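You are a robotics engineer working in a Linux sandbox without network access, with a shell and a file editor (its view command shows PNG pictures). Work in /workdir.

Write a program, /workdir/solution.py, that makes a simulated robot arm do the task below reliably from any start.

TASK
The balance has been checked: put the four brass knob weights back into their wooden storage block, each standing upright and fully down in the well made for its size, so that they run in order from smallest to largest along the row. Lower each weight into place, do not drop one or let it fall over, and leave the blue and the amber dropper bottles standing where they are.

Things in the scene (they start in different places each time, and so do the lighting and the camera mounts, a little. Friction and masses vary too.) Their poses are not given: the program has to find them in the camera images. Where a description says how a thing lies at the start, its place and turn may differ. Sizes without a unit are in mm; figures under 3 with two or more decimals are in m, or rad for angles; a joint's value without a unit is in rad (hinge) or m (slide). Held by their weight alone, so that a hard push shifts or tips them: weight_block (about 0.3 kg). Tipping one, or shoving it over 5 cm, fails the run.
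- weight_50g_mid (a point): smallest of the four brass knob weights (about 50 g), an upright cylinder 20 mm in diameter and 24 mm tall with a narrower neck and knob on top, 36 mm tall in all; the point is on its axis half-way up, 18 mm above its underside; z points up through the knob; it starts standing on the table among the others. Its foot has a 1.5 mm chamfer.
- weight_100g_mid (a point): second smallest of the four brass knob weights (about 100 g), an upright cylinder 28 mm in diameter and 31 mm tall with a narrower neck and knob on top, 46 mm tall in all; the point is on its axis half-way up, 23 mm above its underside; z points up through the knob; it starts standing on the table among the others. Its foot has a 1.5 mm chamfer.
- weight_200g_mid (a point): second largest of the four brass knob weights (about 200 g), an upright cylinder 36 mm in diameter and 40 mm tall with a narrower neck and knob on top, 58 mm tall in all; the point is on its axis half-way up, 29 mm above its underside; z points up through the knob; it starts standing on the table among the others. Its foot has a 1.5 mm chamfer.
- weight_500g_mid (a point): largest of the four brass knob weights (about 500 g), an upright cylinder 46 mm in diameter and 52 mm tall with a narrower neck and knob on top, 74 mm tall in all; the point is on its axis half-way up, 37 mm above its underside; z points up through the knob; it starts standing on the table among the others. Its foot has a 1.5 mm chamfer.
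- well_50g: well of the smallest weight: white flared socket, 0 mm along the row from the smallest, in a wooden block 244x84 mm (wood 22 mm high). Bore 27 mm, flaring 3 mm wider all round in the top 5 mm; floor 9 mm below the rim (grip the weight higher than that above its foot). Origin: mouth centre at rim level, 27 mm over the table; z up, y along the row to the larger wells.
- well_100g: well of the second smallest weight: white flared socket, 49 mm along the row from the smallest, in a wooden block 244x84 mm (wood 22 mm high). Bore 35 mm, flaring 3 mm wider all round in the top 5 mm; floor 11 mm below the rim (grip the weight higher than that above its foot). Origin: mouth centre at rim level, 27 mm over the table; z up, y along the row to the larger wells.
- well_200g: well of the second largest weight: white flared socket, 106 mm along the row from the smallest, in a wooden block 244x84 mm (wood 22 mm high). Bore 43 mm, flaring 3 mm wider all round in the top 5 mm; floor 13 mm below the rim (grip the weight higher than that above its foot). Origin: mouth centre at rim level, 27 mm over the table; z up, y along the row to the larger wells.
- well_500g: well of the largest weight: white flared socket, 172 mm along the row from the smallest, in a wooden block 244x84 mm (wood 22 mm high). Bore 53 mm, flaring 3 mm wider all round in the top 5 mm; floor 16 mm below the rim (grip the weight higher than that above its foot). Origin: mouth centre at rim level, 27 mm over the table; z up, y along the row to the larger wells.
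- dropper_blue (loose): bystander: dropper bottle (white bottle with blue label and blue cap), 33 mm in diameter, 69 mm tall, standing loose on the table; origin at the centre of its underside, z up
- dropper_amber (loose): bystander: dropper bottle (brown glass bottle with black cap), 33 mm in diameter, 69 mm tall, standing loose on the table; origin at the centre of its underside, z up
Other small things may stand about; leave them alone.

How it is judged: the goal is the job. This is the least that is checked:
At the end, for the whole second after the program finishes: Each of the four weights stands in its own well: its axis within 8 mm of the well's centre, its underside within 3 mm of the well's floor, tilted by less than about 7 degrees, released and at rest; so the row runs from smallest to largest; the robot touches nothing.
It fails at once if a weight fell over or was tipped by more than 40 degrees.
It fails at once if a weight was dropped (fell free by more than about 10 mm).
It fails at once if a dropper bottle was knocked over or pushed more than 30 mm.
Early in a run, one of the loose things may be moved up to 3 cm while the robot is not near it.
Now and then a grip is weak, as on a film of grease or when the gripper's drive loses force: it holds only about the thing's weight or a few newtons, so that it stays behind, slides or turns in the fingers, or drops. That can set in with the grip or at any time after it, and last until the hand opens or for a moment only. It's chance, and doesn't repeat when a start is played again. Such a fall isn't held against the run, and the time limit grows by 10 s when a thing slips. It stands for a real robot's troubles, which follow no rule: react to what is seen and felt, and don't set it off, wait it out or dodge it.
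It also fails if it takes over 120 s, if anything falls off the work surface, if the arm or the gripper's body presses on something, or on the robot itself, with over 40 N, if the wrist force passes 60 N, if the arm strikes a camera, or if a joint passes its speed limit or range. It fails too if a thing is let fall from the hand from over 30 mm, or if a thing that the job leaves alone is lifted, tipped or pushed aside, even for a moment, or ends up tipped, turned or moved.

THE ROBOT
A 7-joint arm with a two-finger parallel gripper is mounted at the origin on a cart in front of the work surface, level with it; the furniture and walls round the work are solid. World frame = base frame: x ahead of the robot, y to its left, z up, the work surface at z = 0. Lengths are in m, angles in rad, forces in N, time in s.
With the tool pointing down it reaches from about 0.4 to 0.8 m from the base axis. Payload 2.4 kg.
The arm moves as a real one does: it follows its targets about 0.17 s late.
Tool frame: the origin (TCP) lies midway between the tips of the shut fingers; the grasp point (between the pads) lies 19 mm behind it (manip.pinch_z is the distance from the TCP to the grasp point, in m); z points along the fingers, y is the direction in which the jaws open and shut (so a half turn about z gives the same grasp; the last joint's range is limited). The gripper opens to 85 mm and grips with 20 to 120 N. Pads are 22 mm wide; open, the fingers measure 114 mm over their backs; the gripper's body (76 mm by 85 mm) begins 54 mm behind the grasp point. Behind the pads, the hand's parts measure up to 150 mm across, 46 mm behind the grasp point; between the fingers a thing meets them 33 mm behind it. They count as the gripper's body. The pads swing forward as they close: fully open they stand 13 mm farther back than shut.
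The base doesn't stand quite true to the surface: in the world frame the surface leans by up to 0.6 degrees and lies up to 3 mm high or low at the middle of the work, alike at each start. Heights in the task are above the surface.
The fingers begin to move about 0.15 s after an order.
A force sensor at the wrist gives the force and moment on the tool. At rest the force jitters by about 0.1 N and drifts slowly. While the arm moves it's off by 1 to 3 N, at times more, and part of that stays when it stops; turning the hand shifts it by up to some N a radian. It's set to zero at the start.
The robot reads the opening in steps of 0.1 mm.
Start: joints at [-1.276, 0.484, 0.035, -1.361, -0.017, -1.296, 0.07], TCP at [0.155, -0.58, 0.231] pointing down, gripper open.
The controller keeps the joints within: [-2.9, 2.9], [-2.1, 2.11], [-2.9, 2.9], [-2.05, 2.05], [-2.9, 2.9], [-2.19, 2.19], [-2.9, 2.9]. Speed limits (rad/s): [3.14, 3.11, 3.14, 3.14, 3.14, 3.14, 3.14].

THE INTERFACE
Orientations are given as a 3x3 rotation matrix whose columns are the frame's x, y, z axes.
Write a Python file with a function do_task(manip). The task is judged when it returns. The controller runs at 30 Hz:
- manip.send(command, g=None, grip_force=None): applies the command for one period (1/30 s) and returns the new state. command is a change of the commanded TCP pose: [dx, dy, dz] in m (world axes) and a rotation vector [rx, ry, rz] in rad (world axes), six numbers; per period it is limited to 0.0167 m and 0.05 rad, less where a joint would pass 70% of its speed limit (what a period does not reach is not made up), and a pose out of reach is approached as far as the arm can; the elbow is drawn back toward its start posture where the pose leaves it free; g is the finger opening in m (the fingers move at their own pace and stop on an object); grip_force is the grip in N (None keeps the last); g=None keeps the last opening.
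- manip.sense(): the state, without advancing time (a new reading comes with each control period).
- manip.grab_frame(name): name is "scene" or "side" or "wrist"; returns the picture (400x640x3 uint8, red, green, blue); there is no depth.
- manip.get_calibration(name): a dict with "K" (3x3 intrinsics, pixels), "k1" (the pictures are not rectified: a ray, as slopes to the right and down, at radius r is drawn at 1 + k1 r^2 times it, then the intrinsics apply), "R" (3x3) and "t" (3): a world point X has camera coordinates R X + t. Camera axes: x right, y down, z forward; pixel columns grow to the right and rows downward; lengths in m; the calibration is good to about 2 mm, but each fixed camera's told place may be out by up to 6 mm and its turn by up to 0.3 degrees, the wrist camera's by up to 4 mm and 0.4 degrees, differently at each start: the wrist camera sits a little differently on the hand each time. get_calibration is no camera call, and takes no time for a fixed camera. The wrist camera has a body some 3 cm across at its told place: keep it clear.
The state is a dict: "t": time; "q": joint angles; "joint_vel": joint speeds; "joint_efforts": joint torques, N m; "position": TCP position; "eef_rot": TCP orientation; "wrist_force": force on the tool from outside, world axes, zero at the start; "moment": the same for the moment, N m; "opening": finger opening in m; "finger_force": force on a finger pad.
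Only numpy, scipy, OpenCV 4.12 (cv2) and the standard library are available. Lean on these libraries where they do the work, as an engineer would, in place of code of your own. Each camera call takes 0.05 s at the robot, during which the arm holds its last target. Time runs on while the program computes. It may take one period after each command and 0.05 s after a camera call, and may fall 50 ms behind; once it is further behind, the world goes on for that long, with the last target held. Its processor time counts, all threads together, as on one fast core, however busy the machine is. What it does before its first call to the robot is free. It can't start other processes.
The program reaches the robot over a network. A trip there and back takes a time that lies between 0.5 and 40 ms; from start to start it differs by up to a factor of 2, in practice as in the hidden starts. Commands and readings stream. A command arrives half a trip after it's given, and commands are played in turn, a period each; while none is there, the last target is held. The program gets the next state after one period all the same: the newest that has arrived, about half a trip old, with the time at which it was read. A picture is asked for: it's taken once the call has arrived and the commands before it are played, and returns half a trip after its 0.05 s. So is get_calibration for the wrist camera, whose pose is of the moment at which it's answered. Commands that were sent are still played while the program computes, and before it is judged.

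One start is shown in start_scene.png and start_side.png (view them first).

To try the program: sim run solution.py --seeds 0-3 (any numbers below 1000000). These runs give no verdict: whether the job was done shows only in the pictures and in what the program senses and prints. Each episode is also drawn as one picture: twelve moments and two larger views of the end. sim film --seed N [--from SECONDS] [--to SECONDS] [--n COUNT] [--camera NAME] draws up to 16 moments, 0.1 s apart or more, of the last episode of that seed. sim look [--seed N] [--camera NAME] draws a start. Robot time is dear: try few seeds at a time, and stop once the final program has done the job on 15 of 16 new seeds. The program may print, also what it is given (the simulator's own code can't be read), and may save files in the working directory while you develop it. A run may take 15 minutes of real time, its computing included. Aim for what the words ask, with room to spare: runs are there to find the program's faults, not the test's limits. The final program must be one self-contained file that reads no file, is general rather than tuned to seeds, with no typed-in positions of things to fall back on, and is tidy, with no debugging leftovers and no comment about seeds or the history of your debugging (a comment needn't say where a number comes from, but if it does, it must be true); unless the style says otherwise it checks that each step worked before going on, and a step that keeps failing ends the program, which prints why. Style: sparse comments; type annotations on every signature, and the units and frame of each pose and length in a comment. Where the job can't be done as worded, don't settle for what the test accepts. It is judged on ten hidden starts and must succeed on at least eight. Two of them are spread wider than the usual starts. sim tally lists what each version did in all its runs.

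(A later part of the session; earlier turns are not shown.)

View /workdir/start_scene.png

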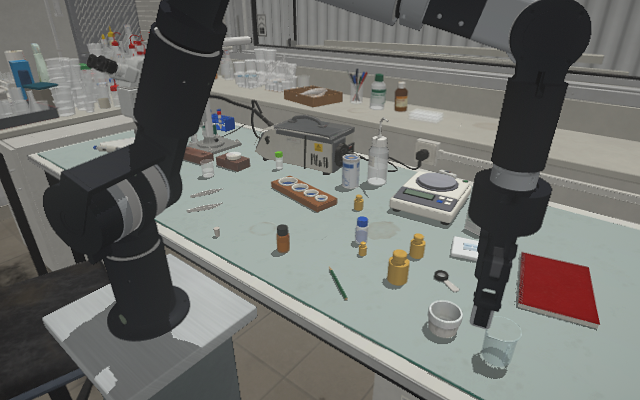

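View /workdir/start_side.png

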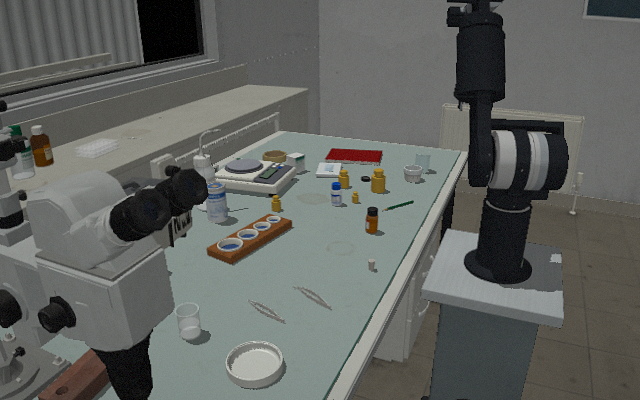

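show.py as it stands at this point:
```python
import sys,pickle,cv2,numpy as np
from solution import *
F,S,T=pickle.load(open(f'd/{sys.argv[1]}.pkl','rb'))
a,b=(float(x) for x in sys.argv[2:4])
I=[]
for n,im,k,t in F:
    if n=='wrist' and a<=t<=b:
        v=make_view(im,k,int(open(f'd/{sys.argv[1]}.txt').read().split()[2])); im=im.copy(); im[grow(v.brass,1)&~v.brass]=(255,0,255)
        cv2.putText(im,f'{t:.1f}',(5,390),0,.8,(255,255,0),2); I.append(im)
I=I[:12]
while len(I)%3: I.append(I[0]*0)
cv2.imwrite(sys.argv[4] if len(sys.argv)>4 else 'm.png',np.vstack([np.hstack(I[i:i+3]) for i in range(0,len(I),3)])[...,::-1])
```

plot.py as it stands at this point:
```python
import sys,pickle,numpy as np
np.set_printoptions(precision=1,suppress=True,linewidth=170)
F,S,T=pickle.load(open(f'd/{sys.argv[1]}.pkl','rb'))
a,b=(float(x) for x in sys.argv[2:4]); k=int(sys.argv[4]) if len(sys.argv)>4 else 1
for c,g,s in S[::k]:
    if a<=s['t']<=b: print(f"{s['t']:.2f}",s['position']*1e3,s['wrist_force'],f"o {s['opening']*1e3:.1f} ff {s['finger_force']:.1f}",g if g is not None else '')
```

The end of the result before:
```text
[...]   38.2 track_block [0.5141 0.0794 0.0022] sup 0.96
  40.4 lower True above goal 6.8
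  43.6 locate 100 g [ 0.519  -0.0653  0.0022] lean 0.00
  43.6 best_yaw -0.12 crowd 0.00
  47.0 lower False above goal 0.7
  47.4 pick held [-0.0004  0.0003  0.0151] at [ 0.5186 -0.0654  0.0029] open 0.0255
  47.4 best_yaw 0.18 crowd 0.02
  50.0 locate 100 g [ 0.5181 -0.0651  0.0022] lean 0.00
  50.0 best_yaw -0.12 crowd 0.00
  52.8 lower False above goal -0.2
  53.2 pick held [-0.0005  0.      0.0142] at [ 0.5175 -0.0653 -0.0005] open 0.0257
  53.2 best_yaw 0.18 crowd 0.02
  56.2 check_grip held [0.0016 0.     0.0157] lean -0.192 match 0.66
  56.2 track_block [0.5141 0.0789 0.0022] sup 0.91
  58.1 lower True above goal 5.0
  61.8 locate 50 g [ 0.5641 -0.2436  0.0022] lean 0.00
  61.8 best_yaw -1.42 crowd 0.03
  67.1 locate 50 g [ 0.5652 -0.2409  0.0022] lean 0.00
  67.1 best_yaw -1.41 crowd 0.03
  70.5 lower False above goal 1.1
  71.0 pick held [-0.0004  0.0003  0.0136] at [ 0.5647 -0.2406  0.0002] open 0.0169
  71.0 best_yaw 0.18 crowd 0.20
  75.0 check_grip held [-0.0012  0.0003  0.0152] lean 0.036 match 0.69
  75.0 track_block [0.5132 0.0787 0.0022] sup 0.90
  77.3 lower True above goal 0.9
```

```bash
cd /workdir; python3 show.py rf9a0 47 67; python3 show.py r8583 0 80 m2.png; python3 show.py r8583 55 90 m3.png; python3 plot.py r8583 47.3 48.7;  python3 plot.py r8583 76.7 77.7 2
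```

View /workdir/m.png

View /workdir/m2.png

View /workdir/m3.png

```text
47.31 [518.8 -65.1  17.8] [-1.   3.2  0. ] o 29.7 ff 0.0 
47.34 [518.9 -65.2  18. ] [-4.7  5.3 16.4] o 25.5 ff 59.8 
47.38 [519.  -65.2  18. ] [-1.7  5.3 15.2] o 25.5 ff 58.6 
47.41 [519.  -65.2  18. ] [-2.3  4.5 16.5] o 25.5 ff 58.6 
47.44 [519.  -65.2  18. ] [-2.4  5.  16.9] o 25.5 ff 58.6 
47.48 [519.  -65.2  18. ] [-2.6  4.8 17.7] o 25.5 ff 58.6 
47.51 [518.9 -65.2  17.7] [-0.7  2.9 -1.2] o 25.3 ff 60.6 
47.54 [518.9 -65.1  17.7] [-0.5  2.7  1.5] o 25.3 ff 60.8 
47.58 [518.8 -65.1  17.6] [-1.   2.8 -1.1] o 27.0 ff 18.7 
47.61 [518.8 -65.2  17.6] [-0.9  3.2 -0.1] o 27.6 ff 5.2 
47.64 [518.7 -65.2  17.6] [-1.1  3.2 -0.6] o 27.8 ff 2.6 
47.67 [518.3 -65.2  18. ] [-1.3  3.1 -0.4] o 27.8 ff 2.4 
47.71 [517.8 -65.2  18.9] [-1.2  3.3 -0.9] o 27.8 ff 2.3 
47.74 [517.2 -65.2  20.3] [-0.9  3.9 -1.6] o 27.8 ff 2.1 
47.77 [516.7 -65.1  22.4] [-1.2  3.7 -1.2] o 27.8 ff 1.8 
47.81 [516.5 -65.1  25.2] [-1.2  2.8 -1.4] o 27.8 ff 1.3 
47.84 [516.6 -65.1  28.6] [-1.4  2.6 -0.7] o 27.6 ff 1.8 
47.88 [517.1 -65.   32.5] [-1.3  3.4 -0.3] o 25.3 ff 0.0 
47.91 [517.6 -65.   36.7] [-1.5  2.6 -1.2] o 20.1 ff 0.0 
47.94 [518.1 -65.   41. ] [-0.6  3.7 -0.9] o 18.4 ff 5.3 0.042
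47.98 [518.6 -65.   45.2] [-0.6  3.4  0.2] o 18.4 ff 2.3 
48.01 [519.  -65.2  48.9] [-0.9  3.2  0.6] o 15.6 ff 0.0 
48.04 [519.4 -65.4  52. ] [-1.3  3.2  1.1] o 10.2 ff 0.0 
48.08 [519.6 -65.5  54.2] [-1.2  3.3  0.7] o 4.9 ff 0.0 
48.11 [519.6 -65.6  55.6] [-1.2  3.3  0.2] o 8.4 ff 0.0 
48.14 [519.4 -65.6  56.5] [-1.2  3.6 -0.1] o 13.2 ff 0.0 
48.17 [519.1 -65.6  56.9] [-0.9  3.1  0. ] o 18.2 ff 0.0 
48.21 [518.9 -65.6  57.1] [-1.3  3.1  0. ] o 23.2 ff 0.0 
48.24 [518.6 -65.6  57.1] [-1.4  3.  -0. ] o 28.2 ff 0.0 
48.27 [518.4 -65.6  57.1] [-1.2  3.1 -0.1] o 33.2 ff 0.0 
48.31 [518.3 -65.7  57.1] [-1.3  3.1 -0.4] o 38.1 ff 0.0 
48.34 [518.2 -65.7  57.1] [-1.1  3.1 -0.4] o 41.6 ff 0.0 
48.38 [518.2 -65.7  57.1] [-1.5  3.  -0.6] o 42.0 ff 0.0 
48.41 [518.1 -65.8  57.1] [-1.2  3.  -0.7] o 42.0 ff 0.0 
48.44 [518.1 -65.8  57.2] [-1.2  3.  -0.4] o 42.0 ff 0.0 
48.48 [518.1 -65.9  57.3] [-1.2  2.9 -0.3] o 42.0 ff 0.0 
48.51 [518.2 -65.9  57.4] [-1.3  3.  -0.1] o 42.0 ff 0.0 
48.54 [518.2 -65.9  57.5] [-1.3  3.  -0.2] o 42.0 ff 0.0 
48.58 [518.2 -65.9  57.6] [-1.3  3.  -0.5] o 42.0 ff 0.0 
48.61 [518.2 -65.8  57.9] [-1.2  3.3 -0.1] o 42.0 ff 0.0 
48.64 [518.2 -65.6  58.3] [-1.2  3.3 -0.6] o 42.0 ff 0.0 
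48.67 [518.2 -65.4  59.2] [-1.2  3.3 -1.2] o 42.0 ff 0.0 
76.73 [605.8  95.5  36.3] [-2.4  3.7 -1.1] o 16.9 ff 58.6 
76.80 [605.7  95.5  35.7] [-2.5  3.6 -0.9] o 16.9 ff 58.6 
76.87 [605.7  95.5  35. ] [-2.2  3.6 -0.8] o 16.9 ff 58.6 
76.93 [605.7  95.5  34.3] [-2.3  3.6 -0.9] o 16.9 ff 58.6 
77.00 [605.6  95.5  33.6] [-1.8  3.3 -0.4] o 16.9 ff 58.6 
77.07 [605.6  95.5  33. ] [-2.1  3.3 -0.6] o 16.9 ff 58.6 
77.13 [605.6  95.5  32.3] [-2.2  3.4 -0.5] o 16.9 ff 58.6 
77.20 [605.5  95.5  31.6] [-2.4  3.5 -0.5] o 16.9 ff 58.6 
77.27 [605.5  95.5  31. ] [-2.4  4.1 -0.7] o 16.9 ff 58.6 
77.33 [605.6  95.5  30.7] [-3.3  4.1  4.8] o 16.9 ff 59.1 
77.40 [605.7  95.5  30.7] [-2.8  3.9  3.2] o 16.9 ff 59.0 
77.47 [605.7  95.5  30.8] [-2.4  3.8  1.9] o 16.9 ff 58.9 0.034
77.53 [605.6  95.5  30.8] [-2.4  3.9  1.6] o 16.9 ff 58.9 
77.60 [605.6  95.5  30.8] [-2.4  3.8  1.5] o 16.9 ff 58.9 
77.67 [605.5  95.5  30.6] [-2.2  3.7 -0.1] o 25.2 ff 0.0
```

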